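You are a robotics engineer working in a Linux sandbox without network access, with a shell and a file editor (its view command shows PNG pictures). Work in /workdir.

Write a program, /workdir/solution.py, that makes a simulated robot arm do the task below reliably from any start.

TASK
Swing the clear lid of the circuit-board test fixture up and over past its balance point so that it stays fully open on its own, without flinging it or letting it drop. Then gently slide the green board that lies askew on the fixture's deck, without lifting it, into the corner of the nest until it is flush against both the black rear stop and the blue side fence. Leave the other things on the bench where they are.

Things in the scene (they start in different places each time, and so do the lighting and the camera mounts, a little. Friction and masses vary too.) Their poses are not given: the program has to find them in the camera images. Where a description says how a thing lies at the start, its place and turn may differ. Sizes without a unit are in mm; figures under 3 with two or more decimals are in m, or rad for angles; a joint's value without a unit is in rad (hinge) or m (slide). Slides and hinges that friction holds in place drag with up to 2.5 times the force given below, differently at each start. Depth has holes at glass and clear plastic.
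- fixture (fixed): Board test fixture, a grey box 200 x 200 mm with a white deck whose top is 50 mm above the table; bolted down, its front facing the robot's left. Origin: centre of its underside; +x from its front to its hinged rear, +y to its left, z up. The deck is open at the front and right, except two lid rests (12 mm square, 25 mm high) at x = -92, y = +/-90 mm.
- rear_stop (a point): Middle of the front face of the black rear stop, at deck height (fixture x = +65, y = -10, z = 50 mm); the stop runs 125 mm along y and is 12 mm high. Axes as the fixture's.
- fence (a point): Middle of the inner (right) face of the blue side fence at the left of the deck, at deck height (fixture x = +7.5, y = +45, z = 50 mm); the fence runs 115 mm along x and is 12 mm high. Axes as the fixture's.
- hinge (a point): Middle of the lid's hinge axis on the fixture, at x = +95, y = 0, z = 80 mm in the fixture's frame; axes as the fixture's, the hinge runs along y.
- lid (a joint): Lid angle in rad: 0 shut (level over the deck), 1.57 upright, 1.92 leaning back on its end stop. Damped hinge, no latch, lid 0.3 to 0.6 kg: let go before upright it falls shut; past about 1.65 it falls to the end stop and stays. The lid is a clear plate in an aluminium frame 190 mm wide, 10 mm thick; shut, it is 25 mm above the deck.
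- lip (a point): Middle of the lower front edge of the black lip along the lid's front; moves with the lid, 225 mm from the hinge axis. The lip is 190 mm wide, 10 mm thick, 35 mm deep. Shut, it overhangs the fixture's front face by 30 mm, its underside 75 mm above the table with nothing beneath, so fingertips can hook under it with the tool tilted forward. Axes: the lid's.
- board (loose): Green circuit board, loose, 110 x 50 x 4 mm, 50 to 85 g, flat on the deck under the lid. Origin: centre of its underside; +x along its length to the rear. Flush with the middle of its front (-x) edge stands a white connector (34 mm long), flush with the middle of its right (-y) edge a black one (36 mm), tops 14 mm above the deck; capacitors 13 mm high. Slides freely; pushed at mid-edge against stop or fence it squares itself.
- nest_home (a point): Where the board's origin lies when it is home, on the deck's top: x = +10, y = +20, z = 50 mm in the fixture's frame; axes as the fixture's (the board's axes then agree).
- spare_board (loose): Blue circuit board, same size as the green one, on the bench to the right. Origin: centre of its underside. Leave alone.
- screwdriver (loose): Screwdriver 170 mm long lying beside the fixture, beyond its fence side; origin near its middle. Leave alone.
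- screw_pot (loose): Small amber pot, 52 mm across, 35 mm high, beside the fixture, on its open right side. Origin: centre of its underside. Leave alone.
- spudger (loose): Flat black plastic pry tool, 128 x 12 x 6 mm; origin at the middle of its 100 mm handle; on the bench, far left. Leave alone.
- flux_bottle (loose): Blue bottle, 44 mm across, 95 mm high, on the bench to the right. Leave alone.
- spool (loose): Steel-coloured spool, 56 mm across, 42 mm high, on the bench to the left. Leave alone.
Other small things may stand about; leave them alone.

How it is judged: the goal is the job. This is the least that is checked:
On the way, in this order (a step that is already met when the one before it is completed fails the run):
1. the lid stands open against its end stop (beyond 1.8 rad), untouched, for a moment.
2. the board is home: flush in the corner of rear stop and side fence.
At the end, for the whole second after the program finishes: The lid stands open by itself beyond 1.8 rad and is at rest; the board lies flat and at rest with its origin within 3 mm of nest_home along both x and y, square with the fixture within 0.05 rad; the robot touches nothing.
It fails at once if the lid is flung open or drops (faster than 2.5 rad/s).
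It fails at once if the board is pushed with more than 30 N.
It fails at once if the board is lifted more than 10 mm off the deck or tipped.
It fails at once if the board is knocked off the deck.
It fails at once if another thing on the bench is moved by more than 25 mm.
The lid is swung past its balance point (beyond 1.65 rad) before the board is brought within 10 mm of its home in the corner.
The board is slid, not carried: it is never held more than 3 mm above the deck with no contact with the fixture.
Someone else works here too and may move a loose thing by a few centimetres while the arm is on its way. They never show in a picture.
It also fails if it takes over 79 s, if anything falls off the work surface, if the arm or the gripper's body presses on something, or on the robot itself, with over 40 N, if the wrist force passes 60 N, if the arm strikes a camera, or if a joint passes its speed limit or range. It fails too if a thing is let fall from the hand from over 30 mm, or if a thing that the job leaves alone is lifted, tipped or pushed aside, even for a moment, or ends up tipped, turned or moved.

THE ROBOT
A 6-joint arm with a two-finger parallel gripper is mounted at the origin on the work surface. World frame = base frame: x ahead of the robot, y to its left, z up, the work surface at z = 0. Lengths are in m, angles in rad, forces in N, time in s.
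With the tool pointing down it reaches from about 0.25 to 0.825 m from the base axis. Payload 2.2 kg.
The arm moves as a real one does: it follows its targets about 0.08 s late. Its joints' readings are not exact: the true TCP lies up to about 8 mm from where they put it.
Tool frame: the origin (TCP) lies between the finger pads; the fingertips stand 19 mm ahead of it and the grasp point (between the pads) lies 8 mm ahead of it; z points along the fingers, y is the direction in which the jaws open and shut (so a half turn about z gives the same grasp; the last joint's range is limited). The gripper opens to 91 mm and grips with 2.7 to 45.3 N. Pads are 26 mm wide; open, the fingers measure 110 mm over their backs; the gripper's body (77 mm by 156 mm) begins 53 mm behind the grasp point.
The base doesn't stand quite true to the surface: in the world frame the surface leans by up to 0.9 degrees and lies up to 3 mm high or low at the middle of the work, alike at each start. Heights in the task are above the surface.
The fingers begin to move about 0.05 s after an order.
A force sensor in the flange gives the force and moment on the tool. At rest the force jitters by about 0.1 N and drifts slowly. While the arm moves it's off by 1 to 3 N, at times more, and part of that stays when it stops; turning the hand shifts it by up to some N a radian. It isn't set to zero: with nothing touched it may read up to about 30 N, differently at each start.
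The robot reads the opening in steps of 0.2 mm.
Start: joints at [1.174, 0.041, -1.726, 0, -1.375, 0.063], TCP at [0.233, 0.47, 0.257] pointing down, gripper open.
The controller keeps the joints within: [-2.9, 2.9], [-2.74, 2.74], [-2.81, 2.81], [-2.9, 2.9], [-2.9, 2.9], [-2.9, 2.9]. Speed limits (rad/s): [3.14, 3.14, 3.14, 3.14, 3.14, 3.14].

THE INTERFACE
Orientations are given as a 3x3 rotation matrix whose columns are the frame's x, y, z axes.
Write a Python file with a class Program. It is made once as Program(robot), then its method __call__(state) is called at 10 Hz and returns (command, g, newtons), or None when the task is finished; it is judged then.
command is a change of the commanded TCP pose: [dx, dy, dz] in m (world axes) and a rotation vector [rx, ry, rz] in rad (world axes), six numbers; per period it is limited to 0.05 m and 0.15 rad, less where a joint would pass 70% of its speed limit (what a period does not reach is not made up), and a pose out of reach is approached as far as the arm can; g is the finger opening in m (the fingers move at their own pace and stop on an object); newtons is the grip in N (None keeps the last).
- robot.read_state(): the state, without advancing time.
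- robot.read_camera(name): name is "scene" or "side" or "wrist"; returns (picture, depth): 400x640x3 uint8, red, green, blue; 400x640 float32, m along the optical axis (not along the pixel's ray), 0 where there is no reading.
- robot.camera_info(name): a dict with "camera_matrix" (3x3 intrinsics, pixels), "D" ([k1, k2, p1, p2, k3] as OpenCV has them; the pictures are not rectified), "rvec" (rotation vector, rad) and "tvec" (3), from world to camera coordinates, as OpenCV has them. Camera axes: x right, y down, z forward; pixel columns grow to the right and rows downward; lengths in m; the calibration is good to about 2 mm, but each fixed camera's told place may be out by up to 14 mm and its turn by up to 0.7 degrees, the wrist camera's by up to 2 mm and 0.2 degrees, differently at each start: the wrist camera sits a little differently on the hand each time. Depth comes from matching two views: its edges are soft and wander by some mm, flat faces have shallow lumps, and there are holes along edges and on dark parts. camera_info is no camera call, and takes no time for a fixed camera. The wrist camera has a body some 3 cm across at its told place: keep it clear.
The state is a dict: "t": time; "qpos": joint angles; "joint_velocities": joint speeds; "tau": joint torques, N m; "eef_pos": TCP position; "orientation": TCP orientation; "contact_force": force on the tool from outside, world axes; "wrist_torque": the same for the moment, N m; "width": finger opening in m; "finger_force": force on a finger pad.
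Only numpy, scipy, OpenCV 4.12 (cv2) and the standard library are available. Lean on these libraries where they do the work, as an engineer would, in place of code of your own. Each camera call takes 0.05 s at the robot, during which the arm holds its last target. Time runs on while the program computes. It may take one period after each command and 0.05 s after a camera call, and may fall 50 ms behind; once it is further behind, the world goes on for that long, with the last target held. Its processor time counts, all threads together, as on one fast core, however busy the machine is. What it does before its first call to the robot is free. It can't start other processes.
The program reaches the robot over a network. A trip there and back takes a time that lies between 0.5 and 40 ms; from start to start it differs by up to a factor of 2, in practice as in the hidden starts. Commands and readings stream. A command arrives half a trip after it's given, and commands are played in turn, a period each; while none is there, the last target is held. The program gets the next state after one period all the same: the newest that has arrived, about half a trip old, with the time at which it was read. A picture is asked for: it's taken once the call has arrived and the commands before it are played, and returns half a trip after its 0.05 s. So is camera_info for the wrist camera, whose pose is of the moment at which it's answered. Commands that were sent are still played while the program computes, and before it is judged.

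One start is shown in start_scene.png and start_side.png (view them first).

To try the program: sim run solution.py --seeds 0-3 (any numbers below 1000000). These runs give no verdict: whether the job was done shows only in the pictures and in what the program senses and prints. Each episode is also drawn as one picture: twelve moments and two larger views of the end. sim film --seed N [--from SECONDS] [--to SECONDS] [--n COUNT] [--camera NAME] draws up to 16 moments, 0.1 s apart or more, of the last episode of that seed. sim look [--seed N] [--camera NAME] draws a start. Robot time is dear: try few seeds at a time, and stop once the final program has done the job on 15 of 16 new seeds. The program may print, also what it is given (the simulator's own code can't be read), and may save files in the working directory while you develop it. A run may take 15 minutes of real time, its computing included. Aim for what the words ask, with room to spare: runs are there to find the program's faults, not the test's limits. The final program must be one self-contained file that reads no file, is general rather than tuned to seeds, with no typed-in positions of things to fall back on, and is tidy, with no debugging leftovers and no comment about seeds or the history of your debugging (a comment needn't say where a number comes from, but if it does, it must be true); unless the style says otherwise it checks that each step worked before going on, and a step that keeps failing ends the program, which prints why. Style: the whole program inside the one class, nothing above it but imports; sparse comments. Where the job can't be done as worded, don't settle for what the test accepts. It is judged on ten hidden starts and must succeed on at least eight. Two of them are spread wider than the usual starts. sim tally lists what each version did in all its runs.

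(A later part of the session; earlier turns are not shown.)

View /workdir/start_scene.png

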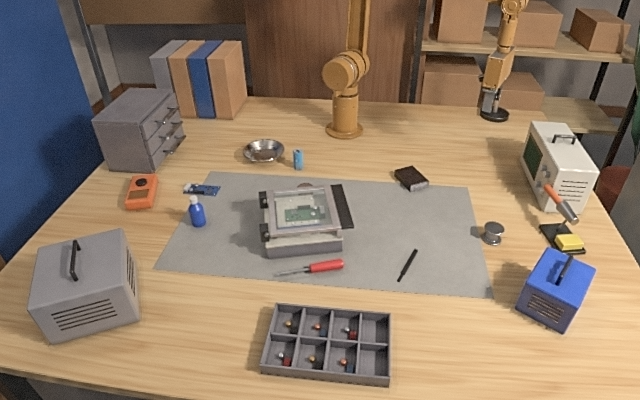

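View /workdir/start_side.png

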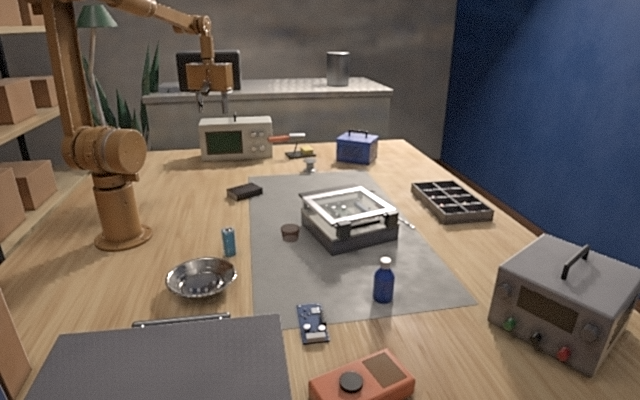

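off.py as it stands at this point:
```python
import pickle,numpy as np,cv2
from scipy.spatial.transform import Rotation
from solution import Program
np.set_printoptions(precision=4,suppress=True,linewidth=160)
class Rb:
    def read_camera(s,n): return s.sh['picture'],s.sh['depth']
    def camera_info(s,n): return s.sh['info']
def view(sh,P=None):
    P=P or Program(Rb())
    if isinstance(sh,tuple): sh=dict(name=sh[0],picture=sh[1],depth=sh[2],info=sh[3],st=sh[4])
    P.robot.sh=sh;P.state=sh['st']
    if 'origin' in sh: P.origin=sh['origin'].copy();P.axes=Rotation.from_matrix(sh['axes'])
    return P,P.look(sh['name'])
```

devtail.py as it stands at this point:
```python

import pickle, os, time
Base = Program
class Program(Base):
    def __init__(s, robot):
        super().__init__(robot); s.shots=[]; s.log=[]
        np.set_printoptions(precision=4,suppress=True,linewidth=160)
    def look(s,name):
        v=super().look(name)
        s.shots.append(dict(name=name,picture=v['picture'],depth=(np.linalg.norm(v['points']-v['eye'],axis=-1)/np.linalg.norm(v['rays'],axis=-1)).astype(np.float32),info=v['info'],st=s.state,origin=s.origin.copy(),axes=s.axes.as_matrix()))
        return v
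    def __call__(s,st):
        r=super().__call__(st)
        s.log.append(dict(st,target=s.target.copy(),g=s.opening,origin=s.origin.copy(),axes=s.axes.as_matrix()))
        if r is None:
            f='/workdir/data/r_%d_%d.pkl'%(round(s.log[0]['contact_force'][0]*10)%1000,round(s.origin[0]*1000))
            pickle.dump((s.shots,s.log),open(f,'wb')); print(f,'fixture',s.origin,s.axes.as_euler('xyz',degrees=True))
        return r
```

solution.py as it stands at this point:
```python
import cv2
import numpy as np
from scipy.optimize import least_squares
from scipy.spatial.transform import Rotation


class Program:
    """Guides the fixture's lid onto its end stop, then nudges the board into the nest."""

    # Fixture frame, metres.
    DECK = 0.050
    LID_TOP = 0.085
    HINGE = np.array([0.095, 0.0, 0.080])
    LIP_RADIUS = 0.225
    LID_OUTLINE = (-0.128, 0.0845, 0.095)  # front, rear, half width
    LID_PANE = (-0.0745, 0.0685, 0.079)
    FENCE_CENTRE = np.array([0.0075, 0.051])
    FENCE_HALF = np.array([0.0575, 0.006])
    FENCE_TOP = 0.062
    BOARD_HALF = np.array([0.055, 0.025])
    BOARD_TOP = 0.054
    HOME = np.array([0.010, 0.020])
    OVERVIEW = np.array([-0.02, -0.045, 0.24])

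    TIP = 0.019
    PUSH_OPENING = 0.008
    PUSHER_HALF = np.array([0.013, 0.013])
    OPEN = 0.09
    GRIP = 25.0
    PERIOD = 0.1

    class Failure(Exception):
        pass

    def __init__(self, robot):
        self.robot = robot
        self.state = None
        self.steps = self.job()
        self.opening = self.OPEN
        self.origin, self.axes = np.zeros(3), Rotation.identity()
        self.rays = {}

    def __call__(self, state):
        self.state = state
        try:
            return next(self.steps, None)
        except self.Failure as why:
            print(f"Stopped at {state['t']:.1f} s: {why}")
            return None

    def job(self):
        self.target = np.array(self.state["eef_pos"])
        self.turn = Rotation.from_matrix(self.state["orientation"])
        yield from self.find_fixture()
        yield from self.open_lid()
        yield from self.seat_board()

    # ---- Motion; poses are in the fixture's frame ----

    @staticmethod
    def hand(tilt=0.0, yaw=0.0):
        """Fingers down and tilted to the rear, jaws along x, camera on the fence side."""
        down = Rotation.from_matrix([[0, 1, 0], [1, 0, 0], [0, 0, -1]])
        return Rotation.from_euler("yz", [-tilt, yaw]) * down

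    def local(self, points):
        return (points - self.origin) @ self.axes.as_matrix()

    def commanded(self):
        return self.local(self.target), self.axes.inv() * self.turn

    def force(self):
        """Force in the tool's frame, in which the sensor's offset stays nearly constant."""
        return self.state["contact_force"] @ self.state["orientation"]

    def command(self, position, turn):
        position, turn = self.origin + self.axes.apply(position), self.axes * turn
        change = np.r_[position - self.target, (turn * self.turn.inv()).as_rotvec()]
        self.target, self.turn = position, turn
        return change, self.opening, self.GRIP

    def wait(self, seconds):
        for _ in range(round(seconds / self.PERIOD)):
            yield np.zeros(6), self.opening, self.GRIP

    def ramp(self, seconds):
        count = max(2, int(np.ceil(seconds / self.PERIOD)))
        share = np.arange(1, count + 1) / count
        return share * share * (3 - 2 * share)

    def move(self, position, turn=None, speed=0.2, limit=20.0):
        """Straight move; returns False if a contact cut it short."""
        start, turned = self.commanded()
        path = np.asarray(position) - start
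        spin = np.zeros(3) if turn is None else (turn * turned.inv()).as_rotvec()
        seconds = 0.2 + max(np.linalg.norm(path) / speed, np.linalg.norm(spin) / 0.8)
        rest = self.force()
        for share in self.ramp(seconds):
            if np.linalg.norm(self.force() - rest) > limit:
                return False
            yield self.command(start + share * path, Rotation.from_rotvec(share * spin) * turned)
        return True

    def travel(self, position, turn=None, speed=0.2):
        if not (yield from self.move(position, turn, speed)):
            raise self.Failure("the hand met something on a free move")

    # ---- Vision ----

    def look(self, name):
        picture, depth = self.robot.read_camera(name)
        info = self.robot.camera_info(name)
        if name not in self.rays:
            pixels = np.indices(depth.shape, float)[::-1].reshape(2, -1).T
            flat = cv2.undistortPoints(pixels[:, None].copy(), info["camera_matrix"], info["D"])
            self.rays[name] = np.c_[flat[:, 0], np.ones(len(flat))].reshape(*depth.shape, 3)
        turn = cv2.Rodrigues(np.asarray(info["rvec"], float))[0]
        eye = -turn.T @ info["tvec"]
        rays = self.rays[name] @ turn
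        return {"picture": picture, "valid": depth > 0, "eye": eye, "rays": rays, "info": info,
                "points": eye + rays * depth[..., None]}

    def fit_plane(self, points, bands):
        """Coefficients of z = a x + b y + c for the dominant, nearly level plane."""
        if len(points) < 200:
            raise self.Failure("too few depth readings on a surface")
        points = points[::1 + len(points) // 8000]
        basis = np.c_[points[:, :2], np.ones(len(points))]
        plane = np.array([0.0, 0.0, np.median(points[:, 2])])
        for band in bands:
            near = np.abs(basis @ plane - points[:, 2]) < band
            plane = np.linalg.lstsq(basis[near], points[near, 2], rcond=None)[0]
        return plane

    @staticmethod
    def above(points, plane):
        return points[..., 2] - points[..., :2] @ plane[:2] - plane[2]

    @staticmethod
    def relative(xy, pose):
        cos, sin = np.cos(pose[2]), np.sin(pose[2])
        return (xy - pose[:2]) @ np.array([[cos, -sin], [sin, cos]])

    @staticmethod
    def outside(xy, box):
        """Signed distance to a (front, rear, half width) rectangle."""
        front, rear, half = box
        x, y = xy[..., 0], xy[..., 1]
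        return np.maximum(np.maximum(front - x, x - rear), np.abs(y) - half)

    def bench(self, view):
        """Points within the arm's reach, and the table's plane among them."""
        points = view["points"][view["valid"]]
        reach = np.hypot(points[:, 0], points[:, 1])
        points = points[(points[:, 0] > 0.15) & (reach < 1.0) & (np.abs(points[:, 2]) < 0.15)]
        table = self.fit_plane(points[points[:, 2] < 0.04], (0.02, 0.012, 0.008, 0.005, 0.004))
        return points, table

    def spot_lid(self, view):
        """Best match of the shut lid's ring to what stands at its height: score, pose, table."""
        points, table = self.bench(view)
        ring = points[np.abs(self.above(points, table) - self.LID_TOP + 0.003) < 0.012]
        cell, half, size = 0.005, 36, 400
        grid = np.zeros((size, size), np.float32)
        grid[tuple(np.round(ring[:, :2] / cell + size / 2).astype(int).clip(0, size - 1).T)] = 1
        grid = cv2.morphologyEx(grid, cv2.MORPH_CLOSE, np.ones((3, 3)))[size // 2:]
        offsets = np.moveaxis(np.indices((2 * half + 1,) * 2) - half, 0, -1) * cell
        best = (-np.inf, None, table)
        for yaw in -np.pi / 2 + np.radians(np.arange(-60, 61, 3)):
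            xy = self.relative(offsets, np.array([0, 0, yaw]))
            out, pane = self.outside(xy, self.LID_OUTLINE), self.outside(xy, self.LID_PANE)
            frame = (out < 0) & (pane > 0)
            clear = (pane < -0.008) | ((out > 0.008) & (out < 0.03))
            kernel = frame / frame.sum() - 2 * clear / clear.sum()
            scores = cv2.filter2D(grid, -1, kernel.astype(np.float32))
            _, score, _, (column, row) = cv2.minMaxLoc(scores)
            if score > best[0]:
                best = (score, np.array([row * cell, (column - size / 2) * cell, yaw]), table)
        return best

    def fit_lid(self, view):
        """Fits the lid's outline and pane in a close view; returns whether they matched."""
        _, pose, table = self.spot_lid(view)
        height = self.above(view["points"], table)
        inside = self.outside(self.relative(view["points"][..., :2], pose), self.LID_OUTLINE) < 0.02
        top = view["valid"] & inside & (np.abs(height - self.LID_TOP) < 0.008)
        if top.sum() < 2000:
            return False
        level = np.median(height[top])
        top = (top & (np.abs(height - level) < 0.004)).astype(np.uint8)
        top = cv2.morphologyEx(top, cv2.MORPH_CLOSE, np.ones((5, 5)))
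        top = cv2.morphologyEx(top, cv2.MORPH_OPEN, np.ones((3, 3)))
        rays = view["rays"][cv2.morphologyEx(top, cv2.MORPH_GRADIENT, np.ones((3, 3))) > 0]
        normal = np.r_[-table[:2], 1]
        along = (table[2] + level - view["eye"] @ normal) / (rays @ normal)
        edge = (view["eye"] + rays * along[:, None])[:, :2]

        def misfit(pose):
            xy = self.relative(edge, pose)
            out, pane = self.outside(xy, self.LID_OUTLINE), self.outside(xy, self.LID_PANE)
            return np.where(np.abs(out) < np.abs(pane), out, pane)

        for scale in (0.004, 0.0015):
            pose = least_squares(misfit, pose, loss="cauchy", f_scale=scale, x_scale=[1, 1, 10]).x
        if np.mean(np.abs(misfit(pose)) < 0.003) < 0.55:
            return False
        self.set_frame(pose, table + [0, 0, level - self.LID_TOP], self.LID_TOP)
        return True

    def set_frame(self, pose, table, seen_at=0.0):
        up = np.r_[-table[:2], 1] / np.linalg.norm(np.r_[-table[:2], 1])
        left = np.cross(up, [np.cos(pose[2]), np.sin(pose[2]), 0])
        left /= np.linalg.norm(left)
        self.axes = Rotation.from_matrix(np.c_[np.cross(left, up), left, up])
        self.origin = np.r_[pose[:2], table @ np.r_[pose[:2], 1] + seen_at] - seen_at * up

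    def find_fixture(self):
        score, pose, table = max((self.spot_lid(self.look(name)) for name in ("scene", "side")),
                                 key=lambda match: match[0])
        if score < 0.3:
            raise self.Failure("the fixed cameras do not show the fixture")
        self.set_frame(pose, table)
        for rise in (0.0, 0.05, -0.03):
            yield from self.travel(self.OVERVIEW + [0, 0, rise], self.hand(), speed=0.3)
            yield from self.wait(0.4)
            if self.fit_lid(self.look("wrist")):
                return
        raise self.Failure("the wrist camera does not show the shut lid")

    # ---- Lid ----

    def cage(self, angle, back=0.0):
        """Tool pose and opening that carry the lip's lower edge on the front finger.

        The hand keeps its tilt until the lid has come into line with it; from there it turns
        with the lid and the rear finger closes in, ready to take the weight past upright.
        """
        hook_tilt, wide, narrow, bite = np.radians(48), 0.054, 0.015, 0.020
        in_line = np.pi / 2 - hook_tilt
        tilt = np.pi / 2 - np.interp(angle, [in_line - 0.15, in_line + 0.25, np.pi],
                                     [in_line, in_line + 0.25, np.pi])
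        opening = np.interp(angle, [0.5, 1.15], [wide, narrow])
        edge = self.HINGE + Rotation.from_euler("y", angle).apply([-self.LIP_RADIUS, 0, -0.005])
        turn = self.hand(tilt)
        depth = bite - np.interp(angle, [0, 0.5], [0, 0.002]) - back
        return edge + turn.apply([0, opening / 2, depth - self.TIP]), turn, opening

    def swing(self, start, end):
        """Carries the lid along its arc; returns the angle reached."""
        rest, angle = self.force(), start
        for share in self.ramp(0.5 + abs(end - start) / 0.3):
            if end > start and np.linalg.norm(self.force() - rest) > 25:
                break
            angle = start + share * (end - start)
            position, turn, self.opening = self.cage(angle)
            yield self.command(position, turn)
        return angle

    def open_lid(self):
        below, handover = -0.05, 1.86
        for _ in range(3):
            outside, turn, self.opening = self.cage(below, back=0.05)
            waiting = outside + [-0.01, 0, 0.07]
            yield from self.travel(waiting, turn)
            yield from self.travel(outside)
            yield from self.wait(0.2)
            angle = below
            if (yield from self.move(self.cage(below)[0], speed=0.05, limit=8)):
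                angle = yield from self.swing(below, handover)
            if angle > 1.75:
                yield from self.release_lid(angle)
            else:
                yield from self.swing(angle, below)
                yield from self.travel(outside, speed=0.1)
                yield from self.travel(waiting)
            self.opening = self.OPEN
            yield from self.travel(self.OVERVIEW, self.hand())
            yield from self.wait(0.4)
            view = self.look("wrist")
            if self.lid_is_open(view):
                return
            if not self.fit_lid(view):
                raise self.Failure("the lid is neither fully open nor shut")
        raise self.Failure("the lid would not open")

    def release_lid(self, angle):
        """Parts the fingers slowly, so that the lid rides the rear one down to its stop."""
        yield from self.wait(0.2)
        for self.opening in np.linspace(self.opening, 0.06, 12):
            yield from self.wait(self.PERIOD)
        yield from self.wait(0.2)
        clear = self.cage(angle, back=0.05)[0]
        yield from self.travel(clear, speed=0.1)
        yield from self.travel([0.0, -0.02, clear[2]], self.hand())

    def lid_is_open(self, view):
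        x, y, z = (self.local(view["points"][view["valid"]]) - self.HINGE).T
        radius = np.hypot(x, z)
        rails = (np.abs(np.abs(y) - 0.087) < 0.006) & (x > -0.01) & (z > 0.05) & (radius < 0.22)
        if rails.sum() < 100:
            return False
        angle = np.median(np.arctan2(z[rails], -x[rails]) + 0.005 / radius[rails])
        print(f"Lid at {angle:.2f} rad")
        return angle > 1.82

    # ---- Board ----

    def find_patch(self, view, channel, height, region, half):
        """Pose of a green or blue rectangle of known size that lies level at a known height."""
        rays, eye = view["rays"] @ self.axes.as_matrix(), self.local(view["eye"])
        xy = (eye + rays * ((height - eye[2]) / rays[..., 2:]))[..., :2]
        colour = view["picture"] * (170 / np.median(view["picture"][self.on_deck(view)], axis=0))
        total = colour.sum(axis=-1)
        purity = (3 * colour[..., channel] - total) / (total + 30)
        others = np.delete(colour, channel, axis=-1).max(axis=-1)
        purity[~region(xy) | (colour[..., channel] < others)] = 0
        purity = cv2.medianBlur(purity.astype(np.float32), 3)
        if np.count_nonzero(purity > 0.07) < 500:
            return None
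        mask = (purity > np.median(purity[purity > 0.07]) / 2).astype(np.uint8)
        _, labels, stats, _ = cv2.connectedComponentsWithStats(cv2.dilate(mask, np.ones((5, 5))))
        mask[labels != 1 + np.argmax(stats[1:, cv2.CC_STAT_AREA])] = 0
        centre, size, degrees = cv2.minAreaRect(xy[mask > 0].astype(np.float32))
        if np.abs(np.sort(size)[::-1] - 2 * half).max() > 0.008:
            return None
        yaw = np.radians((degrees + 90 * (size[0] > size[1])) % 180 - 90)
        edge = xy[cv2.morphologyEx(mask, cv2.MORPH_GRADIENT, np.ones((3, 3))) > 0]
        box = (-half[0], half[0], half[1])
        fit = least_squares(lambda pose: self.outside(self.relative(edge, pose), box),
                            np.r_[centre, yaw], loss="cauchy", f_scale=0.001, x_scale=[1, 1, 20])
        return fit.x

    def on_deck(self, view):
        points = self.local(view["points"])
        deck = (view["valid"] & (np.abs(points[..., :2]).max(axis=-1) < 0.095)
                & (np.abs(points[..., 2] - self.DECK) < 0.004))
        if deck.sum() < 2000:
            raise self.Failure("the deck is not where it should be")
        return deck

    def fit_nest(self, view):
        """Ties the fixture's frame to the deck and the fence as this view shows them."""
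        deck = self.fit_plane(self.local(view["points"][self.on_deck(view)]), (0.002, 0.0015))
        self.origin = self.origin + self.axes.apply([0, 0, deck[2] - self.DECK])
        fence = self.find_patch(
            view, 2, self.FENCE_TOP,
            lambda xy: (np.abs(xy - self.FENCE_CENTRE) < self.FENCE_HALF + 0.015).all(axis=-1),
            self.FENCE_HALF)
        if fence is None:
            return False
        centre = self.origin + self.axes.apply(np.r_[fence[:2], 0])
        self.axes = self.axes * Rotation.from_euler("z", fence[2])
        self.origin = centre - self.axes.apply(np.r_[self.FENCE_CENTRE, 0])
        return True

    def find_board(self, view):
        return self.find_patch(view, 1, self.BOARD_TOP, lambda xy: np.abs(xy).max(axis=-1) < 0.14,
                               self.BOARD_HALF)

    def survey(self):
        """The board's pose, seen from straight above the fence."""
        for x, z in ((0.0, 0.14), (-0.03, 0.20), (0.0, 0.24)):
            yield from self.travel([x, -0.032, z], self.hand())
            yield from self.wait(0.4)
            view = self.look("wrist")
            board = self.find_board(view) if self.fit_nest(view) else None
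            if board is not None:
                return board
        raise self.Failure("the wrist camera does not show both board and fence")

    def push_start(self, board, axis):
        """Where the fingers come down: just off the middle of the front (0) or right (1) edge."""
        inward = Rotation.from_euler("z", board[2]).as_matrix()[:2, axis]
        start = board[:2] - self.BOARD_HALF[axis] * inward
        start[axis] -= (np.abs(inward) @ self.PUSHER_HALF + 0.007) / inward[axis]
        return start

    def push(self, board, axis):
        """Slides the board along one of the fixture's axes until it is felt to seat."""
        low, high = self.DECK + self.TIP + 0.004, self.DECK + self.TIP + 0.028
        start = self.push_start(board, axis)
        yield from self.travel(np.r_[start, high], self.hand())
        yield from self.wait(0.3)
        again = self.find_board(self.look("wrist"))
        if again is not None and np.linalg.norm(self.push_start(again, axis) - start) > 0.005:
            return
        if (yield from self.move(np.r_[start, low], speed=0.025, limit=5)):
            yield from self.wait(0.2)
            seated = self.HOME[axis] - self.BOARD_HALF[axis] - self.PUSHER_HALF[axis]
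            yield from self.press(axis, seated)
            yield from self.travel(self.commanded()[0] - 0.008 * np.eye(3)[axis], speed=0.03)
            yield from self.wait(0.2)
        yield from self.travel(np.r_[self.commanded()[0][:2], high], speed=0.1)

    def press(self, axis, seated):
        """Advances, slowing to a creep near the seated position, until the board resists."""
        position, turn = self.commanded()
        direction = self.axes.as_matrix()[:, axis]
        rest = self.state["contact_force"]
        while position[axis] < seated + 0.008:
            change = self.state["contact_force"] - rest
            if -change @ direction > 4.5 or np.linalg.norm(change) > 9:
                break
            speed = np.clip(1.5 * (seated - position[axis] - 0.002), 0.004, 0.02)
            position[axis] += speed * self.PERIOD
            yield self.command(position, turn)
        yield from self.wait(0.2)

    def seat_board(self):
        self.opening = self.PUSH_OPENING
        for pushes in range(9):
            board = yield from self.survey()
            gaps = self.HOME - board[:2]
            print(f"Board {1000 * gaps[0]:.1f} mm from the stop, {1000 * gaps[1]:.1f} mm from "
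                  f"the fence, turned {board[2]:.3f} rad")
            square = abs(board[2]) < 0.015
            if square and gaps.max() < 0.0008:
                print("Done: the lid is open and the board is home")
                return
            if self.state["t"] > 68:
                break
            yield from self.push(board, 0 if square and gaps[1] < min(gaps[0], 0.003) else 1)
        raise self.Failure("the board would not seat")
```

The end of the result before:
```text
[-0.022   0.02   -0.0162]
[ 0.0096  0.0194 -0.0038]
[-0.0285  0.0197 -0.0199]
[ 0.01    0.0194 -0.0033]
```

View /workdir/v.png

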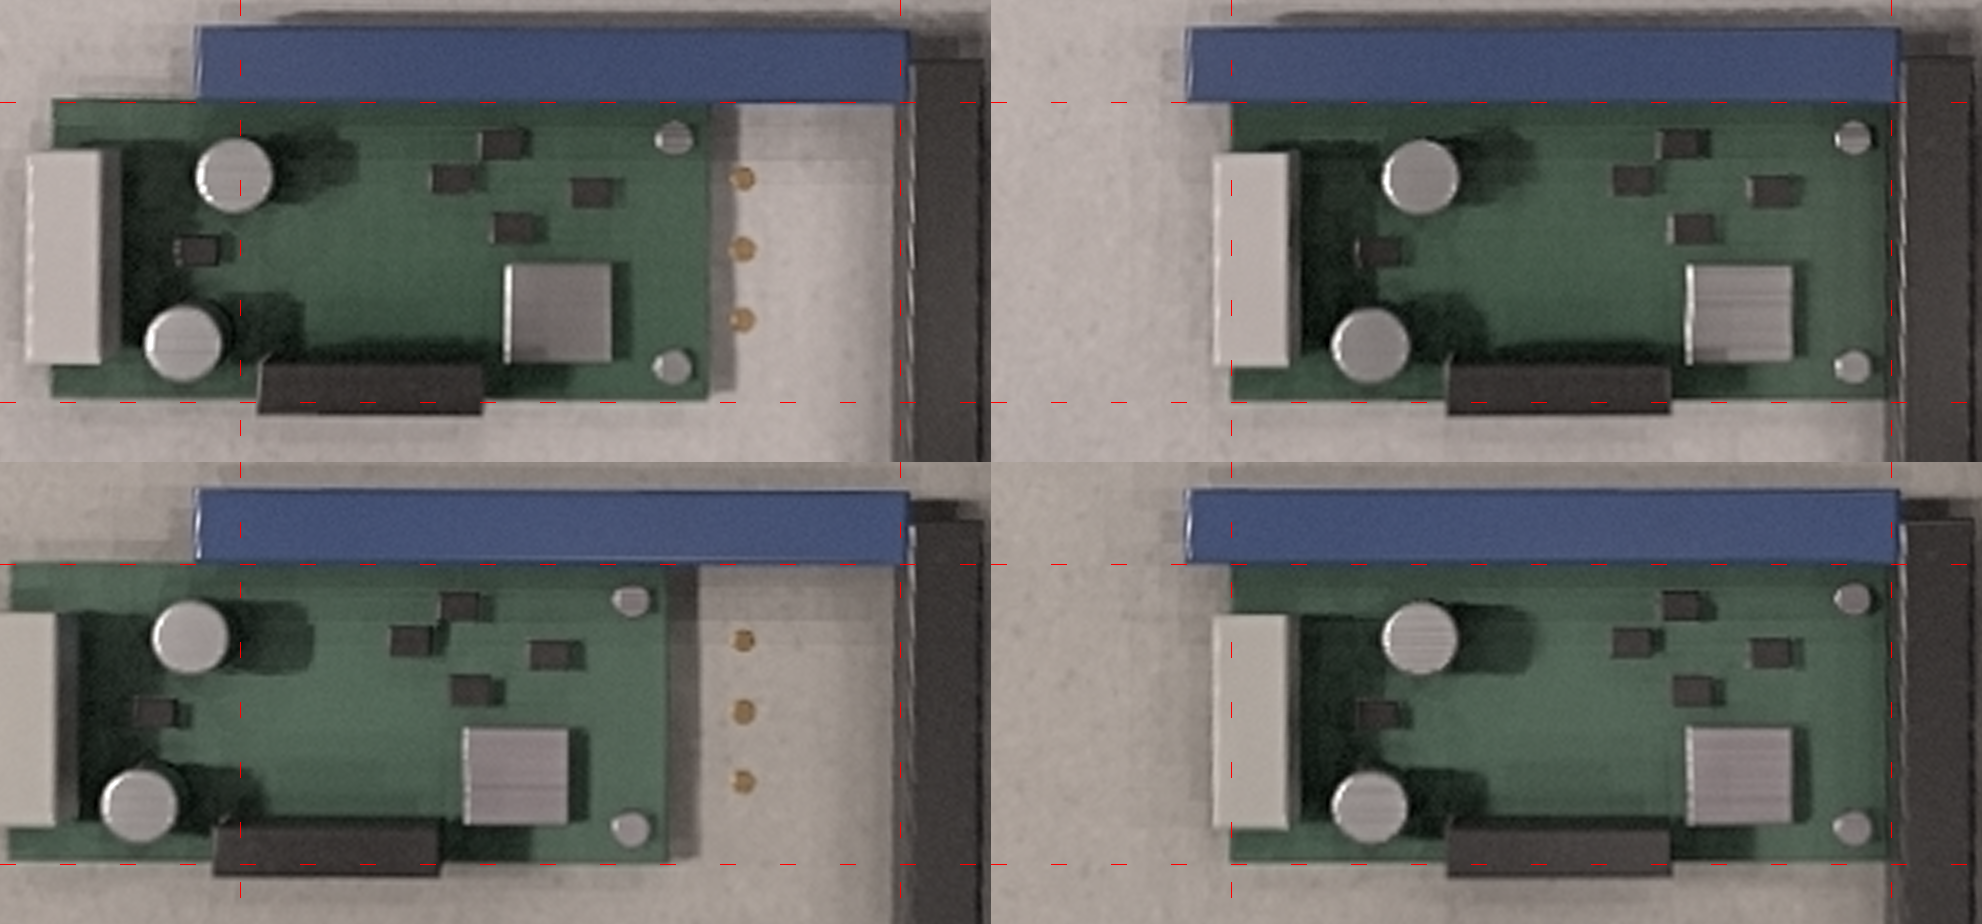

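```bash
cd /workdir; for s in 10 11 12 13 14 15 16 17 18 19 20 21; do sim look --seed $s --camera scene; done | tail -2; ls pics; python3 - <<'E'
import cv2,glob,numpy as np
f=sorted(glob.glob('/workdir/pics/look*'))[:12]
ims=[cv2.resize(cv2.imread(x),(640,400)) for x in f]
cv2.imwrite('/workdir/v.png',np.vstack([np.hstack(ims[i:i+3]) for i in range(0,12,3)]))
E
```

View /workdir/v.png

```text
picture: /workdir/pics/look_11.png
picture: /workdir/pics/look_12.png
film_5_0.png
film_5_1.png
film_7_0.png
film_7_1.png
film_9_2.png
film_9_3.png
look_1.png
look_10.png
look_11.png
look_12.png
look_2.png
look_3.png
look_4.png
look_5.png
look_6.png
look_7.png
look_8.png
look_9.png
```

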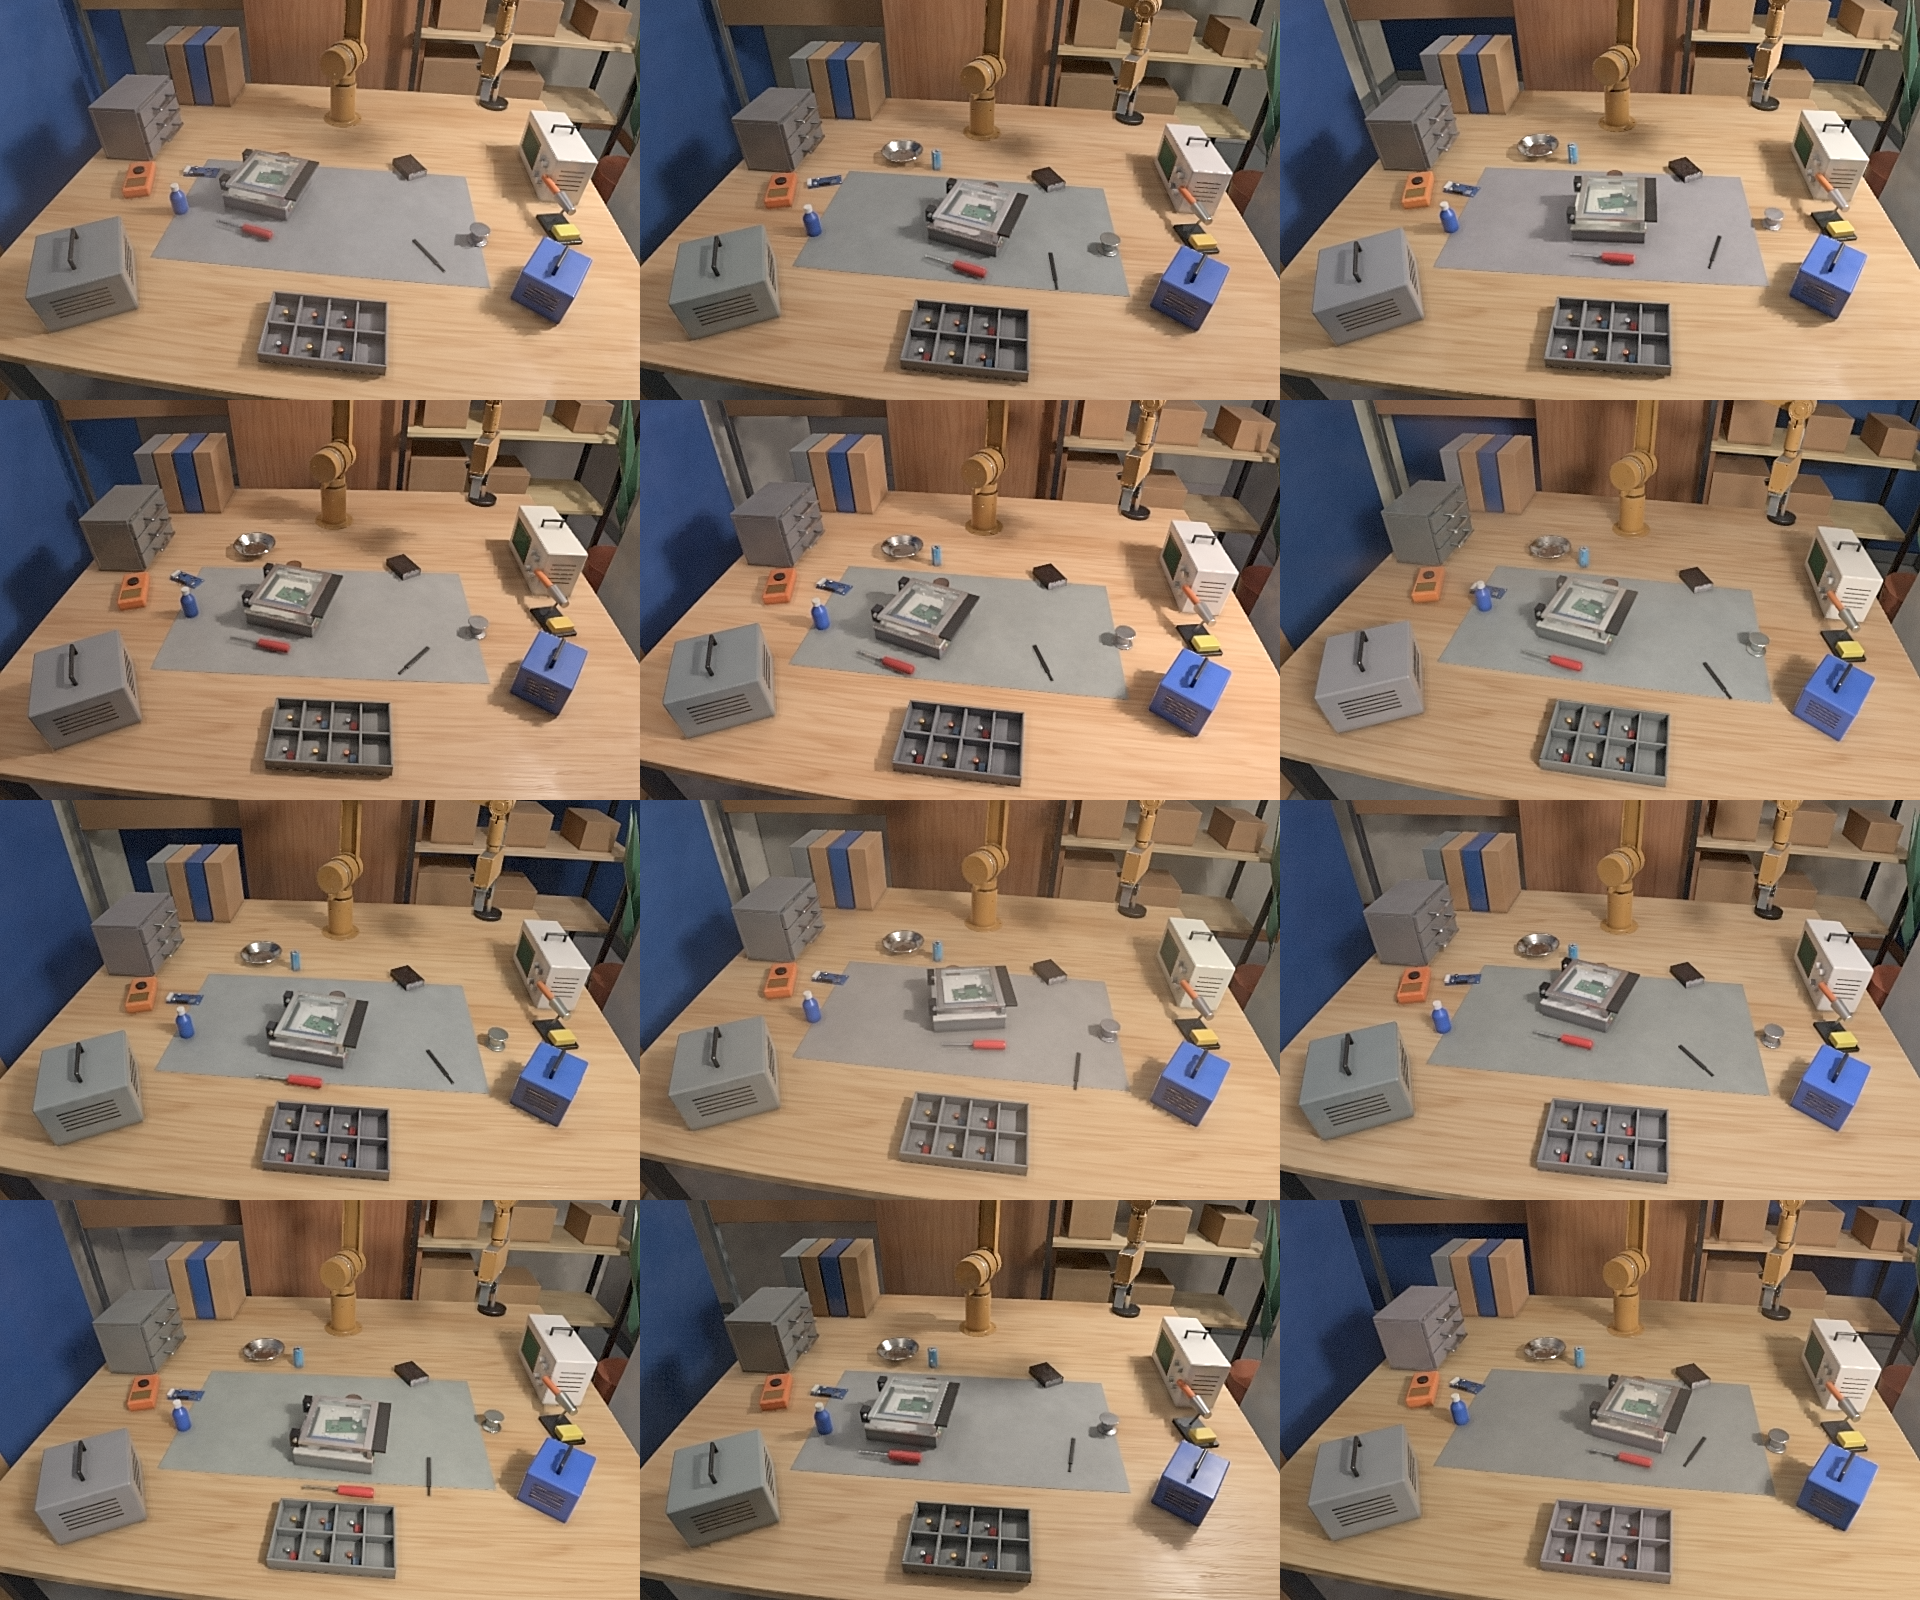

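```bash
cd /workdir; python3 - <<'E'
s=open('solution.py').read()
def rep(a,b):
    global s
    assert s.count(a)==1,a
    s=s.replace(a,b)
rep('''    TIP = 0.019
    PUSH_OPENING = 0.008
    PUSHER_HALF = np.array([0.013, 0.013])
    OPEN = 0.09
''','''    # Robot.
    SHOULDER = np.array([0.0, 0.0, 0.249])
    WRIST_TO_TCP = 0.282
    EASY_REACH = 0.85
    TIP = 0.019
    PUSH_OPENING = 0.008
    PUSHER_HALF = np.array([0.015, 0.013])
    OPEN = 0.09
''')
rep('''        self.state = None
''','''        self.state = self.target = self.turn = None
''')
rep('''        self.rays = {}
''','''        self.lean = 0.0
        self.rays = {}
''')
rep('''    def hand(tilt=0.0, yaw=0.0):''','''    def hand(tilt=0.0):''')
rep('''Rotation.from_euler("yz", [-tilt, yaw]) * down''','''Rotation.from_euler("y", -tilt) * down''')
rep('''    def force(self):
        """Force in the tool's frame, in which the sensor's offset stays nearly constant."""
        return self.state["contact_force"] @ self.state["orientation"]
''','''    def loaded(self, rest, limit):
        """Whether the force has changed since `rest` by more than turning the hand explains."""
        now = self.state
        change = (now["contact_force"] @ now["orientation"]
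                  - rest["contact_force"] @ rest["orientation"])
        turned = Rotation.from_matrix(now["orientation"] @ rest["orientation"].T).magnitude()
        return np.linalg.norm(change) > limit + 18 * turned
''')
rep('''speed=0.2, limit=20.0):''','''speed=0.2, limit=15.0):''')
rep('''        rest = self.force()
        for share in self.ramp(seconds):
            if np.linalg.norm(self.force() - rest) > limit:''','''        rest = self.state
        for share in self.ramp(seconds):
            if self.loaded(rest, limit):''')
rep('''rest, angle = self.force(), start''','''rest, angle = self.state, start''')
rep('''np.linalg.norm(self.force() - rest) > 25:''','''self.loaded(rest, 22):''')
rep(''' "rays": rays, "info": info,''',''' "rays": rays,''')
rep('''        return edge + turn.apply([0, opening / 2, depth - self.TIP]), turn, opening
''','''        position = edge + turn.apply([0, opening / 2, depth - self.TIP])
        return position, turn * Rotation.from_euler("y", self.lean), opening

    def choose_lean(self, angles):
        """Leans the hand in the plane of its pads until the wrist is within easy reach."""
        for self.lean in np.linspace(0, 0.45, 10):
            poses = [self.cage(angle, back=0.06) for angle in angles]
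            wrists = [at - turn.apply([0, 0, self.WRIST_TO_TCP]) for at, turn, _ in poses]
            if np.linalg.norm(wrists - self.local(self.SHOULDER), axis=1).max() < self.EASY_REACH:
                return
''')
rep('''        for _ in range(3):
            outside''','''        self.choose_lean(np.linspace(below, handover, 8))
        for _ in range(3):
            outside''')
rep('''waiting = outside + [-0.01, 0, 0.07]''','''waiting = outside + [0, 0, 0.07]''')
rep('''        others = np.delete(colour, channel, axis=-1).max(axis=-1)
        purity[~region(xy) | (colour[..., channel] < others)] = 0
''','''        rival = (3 * colour[..., 3 - channel] - total) / (total + 30) > 0.15
        purity[~region(xy) | (colour.argmax(axis=-1) != channel)] = 0
''')
rep('''        edge = xy[cv2.morphologyEx(mask, cv2.MORPH_GRADIENT, np.ones((3, 3))) > 0]
        box''','''        # Green and blue bleed into each other, so their common border is left out.
        rival = cv2.dilate(cv2.medianBlur(rival.astype(np.uint8), 5), np.ones((15, 15)))
        edge = xy[(cv2.morphologyEx(mask, cv2.MORPH_GRADIENT, np.ones((3, 3))) > 0) & (rival == 0)]
        box''')
rep('''        return start

''','''        start[0] = min(start[0], 0.004)  # keeps the gripper's body off the open lid
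        return start

''')
rep('''low, high = self.DECK + self.TIP + 0.004, self.DECK + self.TIP + 0.028''','''low, near, high = self.DECK + self.TIP + np.array([0.006, 0.018, 0.028])''')
rep('''        if (yield from self.move(np.r_[start, low], speed=0.025, limit=5)):''','''        yield from self.travel(np.r_[start, near], speed=0.05)
        if (yield from self.move(np.r_[start, low], speed=0.012, limit=5)):''')
rep('''0.004, 0.02)''','''0.004, 0.01)''')
rep('''for pushes in range(9):''','''while True:''')
rep('''            if self.state["t"] > 68:
                break
            yield from self.push(board, 0 if square and gaps[1] < min(gaps[0], 0.003) else 1)
        raise self.Failure("the board would not seat")
''','''            if self.state["t"] > 65:
                raise self.Failure("the board would not seat in the time allowed")
            along_fence = abs(board[2]) < 0.04 and gaps[1] < 0.003
            yield from self.push(board, 0 if along_fence and gaps[0] > self.FLUSH else 1)
''')
rep('''            square = abs(board[2]) < 0.015
            if square and gaps.max() < 0.0008:''','''            if abs(board[2]) < 0.015 and np.abs(gaps).max() <= self.FLUSH:''')
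rep('''    OVERVIEW =''','''    FLUSH = 0.0008
    OVERVIEW =''')
open('solution.py','w').write(s)
s=open('devtail.py').read()
s=s.replace("info=v['info']","info=s._i").replace("        v=super().look(name)\n","""        real=s.robot
        class W:
            def read_camera(_,n): return real.read_camera(n)
            def camera_info(_,n): s._i=real.camera_info(n); return s._i
        s.robot=W(); v=super().look(name); s.robot=real
""").replace("degrees=True))","degrees=True),'lean',s.lean)")
open('devtail.py','w').write(s)
E
python3 - <<'E'
from off import *
for f in ('r_997_496','r_34_536'):
    S,L=pickle.load(open(f'data/{f}.pkl','rb'))
    for s in S[4:]:
        P,v=view(s);b0=P.find_board(v);print(b0,P.fit_nest(v),P.find_board(v))
for x,y,a in ((.55,0,-107),(.66,.1,-110),(.7,.12,-116),(.7,-.18,-64),(.643,-.07,-75)):
    P.set_frame(np.array([x,y,np.radians(a)]),np.zeros(3));P.choose_lean(np.linspace(-.05,1.86,8));print(P.lean)
E
```

```text
[-0.0172 -0.0047 -0.1948] True [-0.017  -0.003  -0.1997]
[-0.0172 -0.0034 -0.1991] True [-0.0169 -0.0032 -0.1979]
[-0.0219  0.0209 -0.0017] True [-0.0219  0.0211 -0.0046]
[-0.0221  0.0206 -0.0035] True [-0.0218  0.0206 -0.0008]
[-0.0218  0.021  -0.0004] True [-0.0218  0.0209  0.0011]
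[-0.0217  0.0221  0.0146] True [-0.0203  0.0216  0.0204]
[ 0.0096  0.0208 -0.0009] True [0.0096 0.021  0.002 ]
[-0.0251 -0.0085 -0.1503] True [-0.0245 -0.0082 -0.1492]
[-0.0248 -0.0084 -0.1476] True [-0.0246 -0.0083 -0.1494]
[-0.0283  0.0204  0.0028] True [-0.0284  0.0207 -0.003 ]
[-0.0286  0.0208 -0.0007] True [-0.0284  0.0207  0.001 ]
[-0.0285  0.021   0.002 ] True [-0.0285  0.021   0.0028]
[-0.0282  0.0234  0.0415] True [-0.0264  0.0229  0.0478]
[ 0.0099  0.021  -0.0025] True [0.01   0.0211 0.0017]
0.0
0.30000000000000004
0.45
0.45
0.1
```

```bash
cd /workdir; cat > t1.py <<'E'
import off,pickle,numpy as np
src=open('solution.py').read()
for k in (2,2.5,3,3.5,4):
    ns={};exec(src.replace('0.07]) / 2)','0.07]) / %f)'%k),ns);out=[]
    for f in ('r_997_496','r_34_536'):
        S,L=pickle.load(open(f'data/{f}.pkl','rb'))
        for s in (S[6],S[8],S[10]):
            P,v=off.view(s,ns['Program'](off.Rb()));P.fit_nest(v);out.append((P.find_board(v)*1000).round(1))
    print(k,*out)
E
python3 t1.py
```

```text
2 [-21.9  21.1  -4.6] [-21.8  20.9   1.1] [ 9.6 21.   2. ] [-28.4  20.7  -3. ] [-28.5  21.    2.8] [10.  21.1  1.7]
2.5 [-21.3  20.6  -1.9] [-21.3  20.8  -2.9] [10.3 20.9  4.4] [-28.   20.7   1.5] [-28.2  20.8   1.1] [ 10.4  22.9 -49.6]
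3 [-21.3  20.6  -1.9] [-21.1  20.6  -1.8] [10.4 20.8  2.9] [-27.8  20.6  -1.8] [-28.   20.7   0.1] [10.5 20.6  3.1]
3.5 [-21.2  20.7  -2.5] [-21.1  20.5   0.5] [10.6 20.6 -1.5] [-27.8  20.5  -5.4] [-27.8  20.6  -1. ] [10.7 20.5  3.6]
4 [-21.   20.5  -4.5] [-21.   20.4  -1.3] [10.7 20.4  0.9] [-27.6  20.4  -6.6] [-27.8  20.6  -3.3] [11.  20.4  3.4]
```

```bash
cd /workdir; python3 - <<'E'
s=open('solution.py').read()
a=s.index("    def find_patch(");b=s.index("        _, labels, stats")
s=s[:a]+'''    def find_patch(self, view, channel, height, half):
        """Pose of the green (1) or blue (2) rectangle that lies level at a known height."""
        rays, eye = view["rays"] @ self.axes.as_matrix(), self.local(view["eye"])
        xy = (eye + rays * ((height - eye[2]) / rays[..., 2:]))[..., :2]
        region = np.abs(xy).max(axis=-1) < 0.11
        colour = view["picture"] * (170 / np.median(view["picture"][self.on_deck(view)], axis=0))
        tints = []
        for own in (channel, 3 - channel):
            pure = region & (colour[..., own] > 1.12 * np.delete(colour, own, -1).max(axis=-1) + 4)
            if pure.sum() < 300:
                return None
            tints.append(np.median(colour[pure], axis=0))
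        # Colours bleed over edges; a mix that is blind to grey and to the other tint keeps them true.
        unmix = np.cross(np.ones(3), tints[1])
        share = cv2.blur((colour @ unmix / (tints[0] @ unmix)).astype(np.float32), (3, 3))
        mask = region & (share > np.maximum(0.25, cv2.dilate(share, np.ones((9, 9))) / 2))
        mask = cv2.morphologyEx(mask.astype(np.uint8), cv2.MORPH_OPEN, np.ones((3, 3)))
        if not mask.any():
            return None
'''+s[b:]
a=s.index("        # Green and blue bleed");b=s.index("        box = (-half")
s=s[:a]+"        edge = xy[cv2.morphologyEx(mask, cv2.MORPH_GRADIENT, np.ones((3, 3))) > 0]\n"+s[b:]
a=s.index("        fence = self.find_patch(");b=s.index("        if fence is None")
s=s[:a]+"        fence = self.find_patch(view, 2, self.FENCE_TOP, self.FENCE_HALF)\n"+s[b:]
a=s.index("        return self.find_patch(view, 1");b=s.index("    def survey")
s=s[:a]+"        return self.find_patch(view, 1, self.BOARD_TOP, self.BOARD_HALF)\n\n"+s[b:]
open('solution.py','w').write(s)
E
python3 - <<'E'
from off import *
import time
for f,k in (('r_997_496',4),('r_34_536',4),('r_10_643',-2),('r_38_551',-2)):
    S,L=pickle.load(open(f'data/{f}.pkl','rb'))
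    for s in S[k:]:
        P,v=view(s);t=time.time();print(P.fit_nest(v),P.find_board(v),time.time()-t)
E
```

```text
True [-0.0163 -0.0033 -0.1971] 0.14975714683532715
True [-0.0164 -0.0033 -0.1969] 0.13341188430786133
True [-0.0213  0.02   -0.0024] 0.13356542587280273
True [-0.0214  0.0199 -0.0043] 0.12827420234680176
True [-0.0212  0.02   -0.0028] 0.11896443367004395
False None 0.10208249092102051
True [0.0102 0.0201 0.0003] 0.12532854080200195
False None 0.09854555130004883
False None 0.09900999069213867
False None 0.09991717338562012
False None 0.10552740097045898
False None 0.10268616676330566
False None 0.10092592239379883
False None 0.1037743091583252
False None 0.09754538536071777
False None 0.09658527374267578
False None 0.09952926635742188
False None 0.10061335563659668
```

```bash
cd /workdir; python3 - <<'E'
from off import *
ims=[]
for f,k in (('r_997_496',-2),('r_34_536',4),('r_10_643',-2),('r_38_551',-2)):
    S,L=pickle.load(open(f'data/{f}.pkl','rb'))
    P,v=view(S[k]);wb=np.median(v['picture'][P.on_deck(v)],axis=0);c=v['picture']*(170/wb)
    reg=np.abs(P.local(v['points'])[...,:2]).max(-1)<.11;im=v['picture'][...,::-1].copy()
    for own in (1,2):
        p=(c[...,own]>1.12*np.delete(c,own,-1).max(-1)+4);print(wb,(p&reg).sum(),np.median(c[p&reg],axis=0));im[p]=(0,255*(own==1),255)
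    ims.append(im)
cv2.imwrite('v.png',np.vstack([np.hstack(ims[:2]),np.hstack(ims[2:])]))
E
```

View /workdir/v.png

```text
[170. 160. 156.] 232 [32.     46.2188 37.0513]
[170. 160. 156.] 6088 [53.     61.625  81.7308]
[160. 150. 143.] 126 [11.6875 21.5333 15.4545]
[160. 150. 143.] 8874 [ 75.4375  92.9333 131.958 ]
[178. 168. 165.] 3 [46.7978 60.7143 50.4848]
[178. 168. 165.] 5018 [ 85.      99.1667 132.9091]
[158. 149. 142.] 156 [29.0506 43.3557 34.1197]
[158. 149. 142.] 6508 [ 73.1646  92.4161 137.6761]
```

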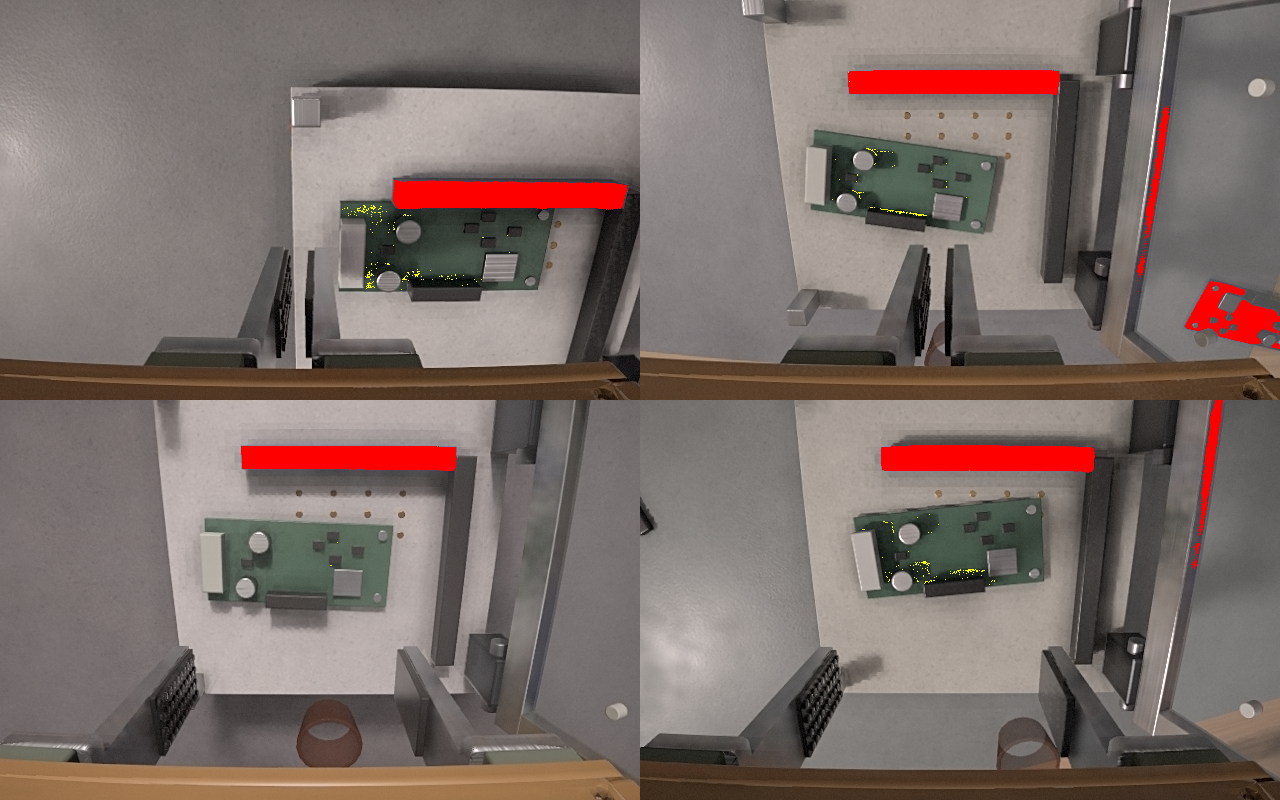

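```bash
cd /workdir; python3 - <<'E'
s=open('solution.py').read()
s=s.replace('''        region = np.abs(xy).max(axis=-1) < 0.11
''','''        on_bench = view["valid"] & (self.local(view["points"])[..., 2] < self.DECK - 0.015)
        region = (self.outside(xy, (-0.13, 0.075, 0.1)) < 0) & ~on_bench
''')
s=s.replace('''            pure = region & (colour[..., own] > 1.12 * np.delete(colour, own, -1).max(axis=-1) + 4)
''','''            pure = region & tinted & (colour.argmax(axis=-1) == own)
''')
s=s.replace('''        tints = []
''','''        tinted = colour.max(axis=-1) > 1.1 * colour[..., 0] + 5
        tints = []
''')
s=s.replace("# Colours bleed over edges; a mix that is blind to grey and to the other tint keeps them true.","# A channel mix blind to grey and to the other tint keeps edges true where colours bleed.")
open('solution.py','w').write(s)
E
python3 - <<'E'
from off import *
import time
for f,k in (('r_997_496',4),('r_34_536',4),('r_10_643',-2),('r_38_551',-2)):
    S,L=pickle.load(open(f'data/{f}.pkl','rb'))
    for s in S[k:]:
        P,v=view(s);t=time.time();print(P.find_board(v),P.fit_nest(v),P.find_board(v),time.time()-t)
E
```

```text
[-0.0172 -0.005  -0.1944] True [-0.0163 -0.0033 -0.1971] 0.16313457489013672
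[-0.0172 -0.0036 -0.1984] True [-0.0164 -0.0033 -0.1969] 0.14310550689697266
[-0.0219  0.02   -0.004 ] True [-0.0213  0.02   -0.0024] 0.13295817375183105
[-0.0221  0.0199 -0.0083] True [-0.0214  0.0199 -0.0045] 0.13734006881713867
[-0.0218  0.0202 -0.005 ] True [-0.0212  0.02   -0.0028] 0.13045501708984375
[-0.0218  0.0203 -0.0068] True [-0.0204  0.0197 -0.0002] 0.1375730037689209
[ 0.0095  0.0201 -0.0047] True [0.0102 0.0201 0.    ] 0.1347951889038086
[-0.0254 -0.0087 -0.1495] True [-0.0243 -0.0085 -0.1495] 0.12901878356933594
[-0.0251 -0.0085 -0.1479] True [-0.0244 -0.0084 -0.1497] 0.13600373268127441
[-0.0285  0.0199  0.0004] True [-0.0279  0.02   -0.0023] 0.13756895065307617
[-0.0289  0.0202 -0.0087] True [-0.0282  0.0199 -0.0058] 0.14640569686889648
[-0.0289  0.0203 -0.0019] True [-0.0283  0.0201  0.0003] 0.13544321060180664
[-0.0287  0.0188 -0.0433] True [-0.0266  0.0182 -0.0403] 0.1411144733428955
[ 0.0095  0.0201 -0.0034] True [0.0102 0.02   0.001 ] 0.13734674453735352
[-0.0233 -0.0089 -0.0407] True [-0.0206 -0.0087 -0.0427] 0.13352322578430176
[-0.024  -0.0088 -0.0405] True [-0.021  -0.0088 -0.0439] 0.13422465324401855
[-0.0163 -0.0018  0.1013] True [-0.0131 -0.0002  0.1007] 0.13601016998291016
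[-0.0163 -0.0019  0.1025] True [-0.0131  0.0001  0.1003] 0.1399822235107422
```

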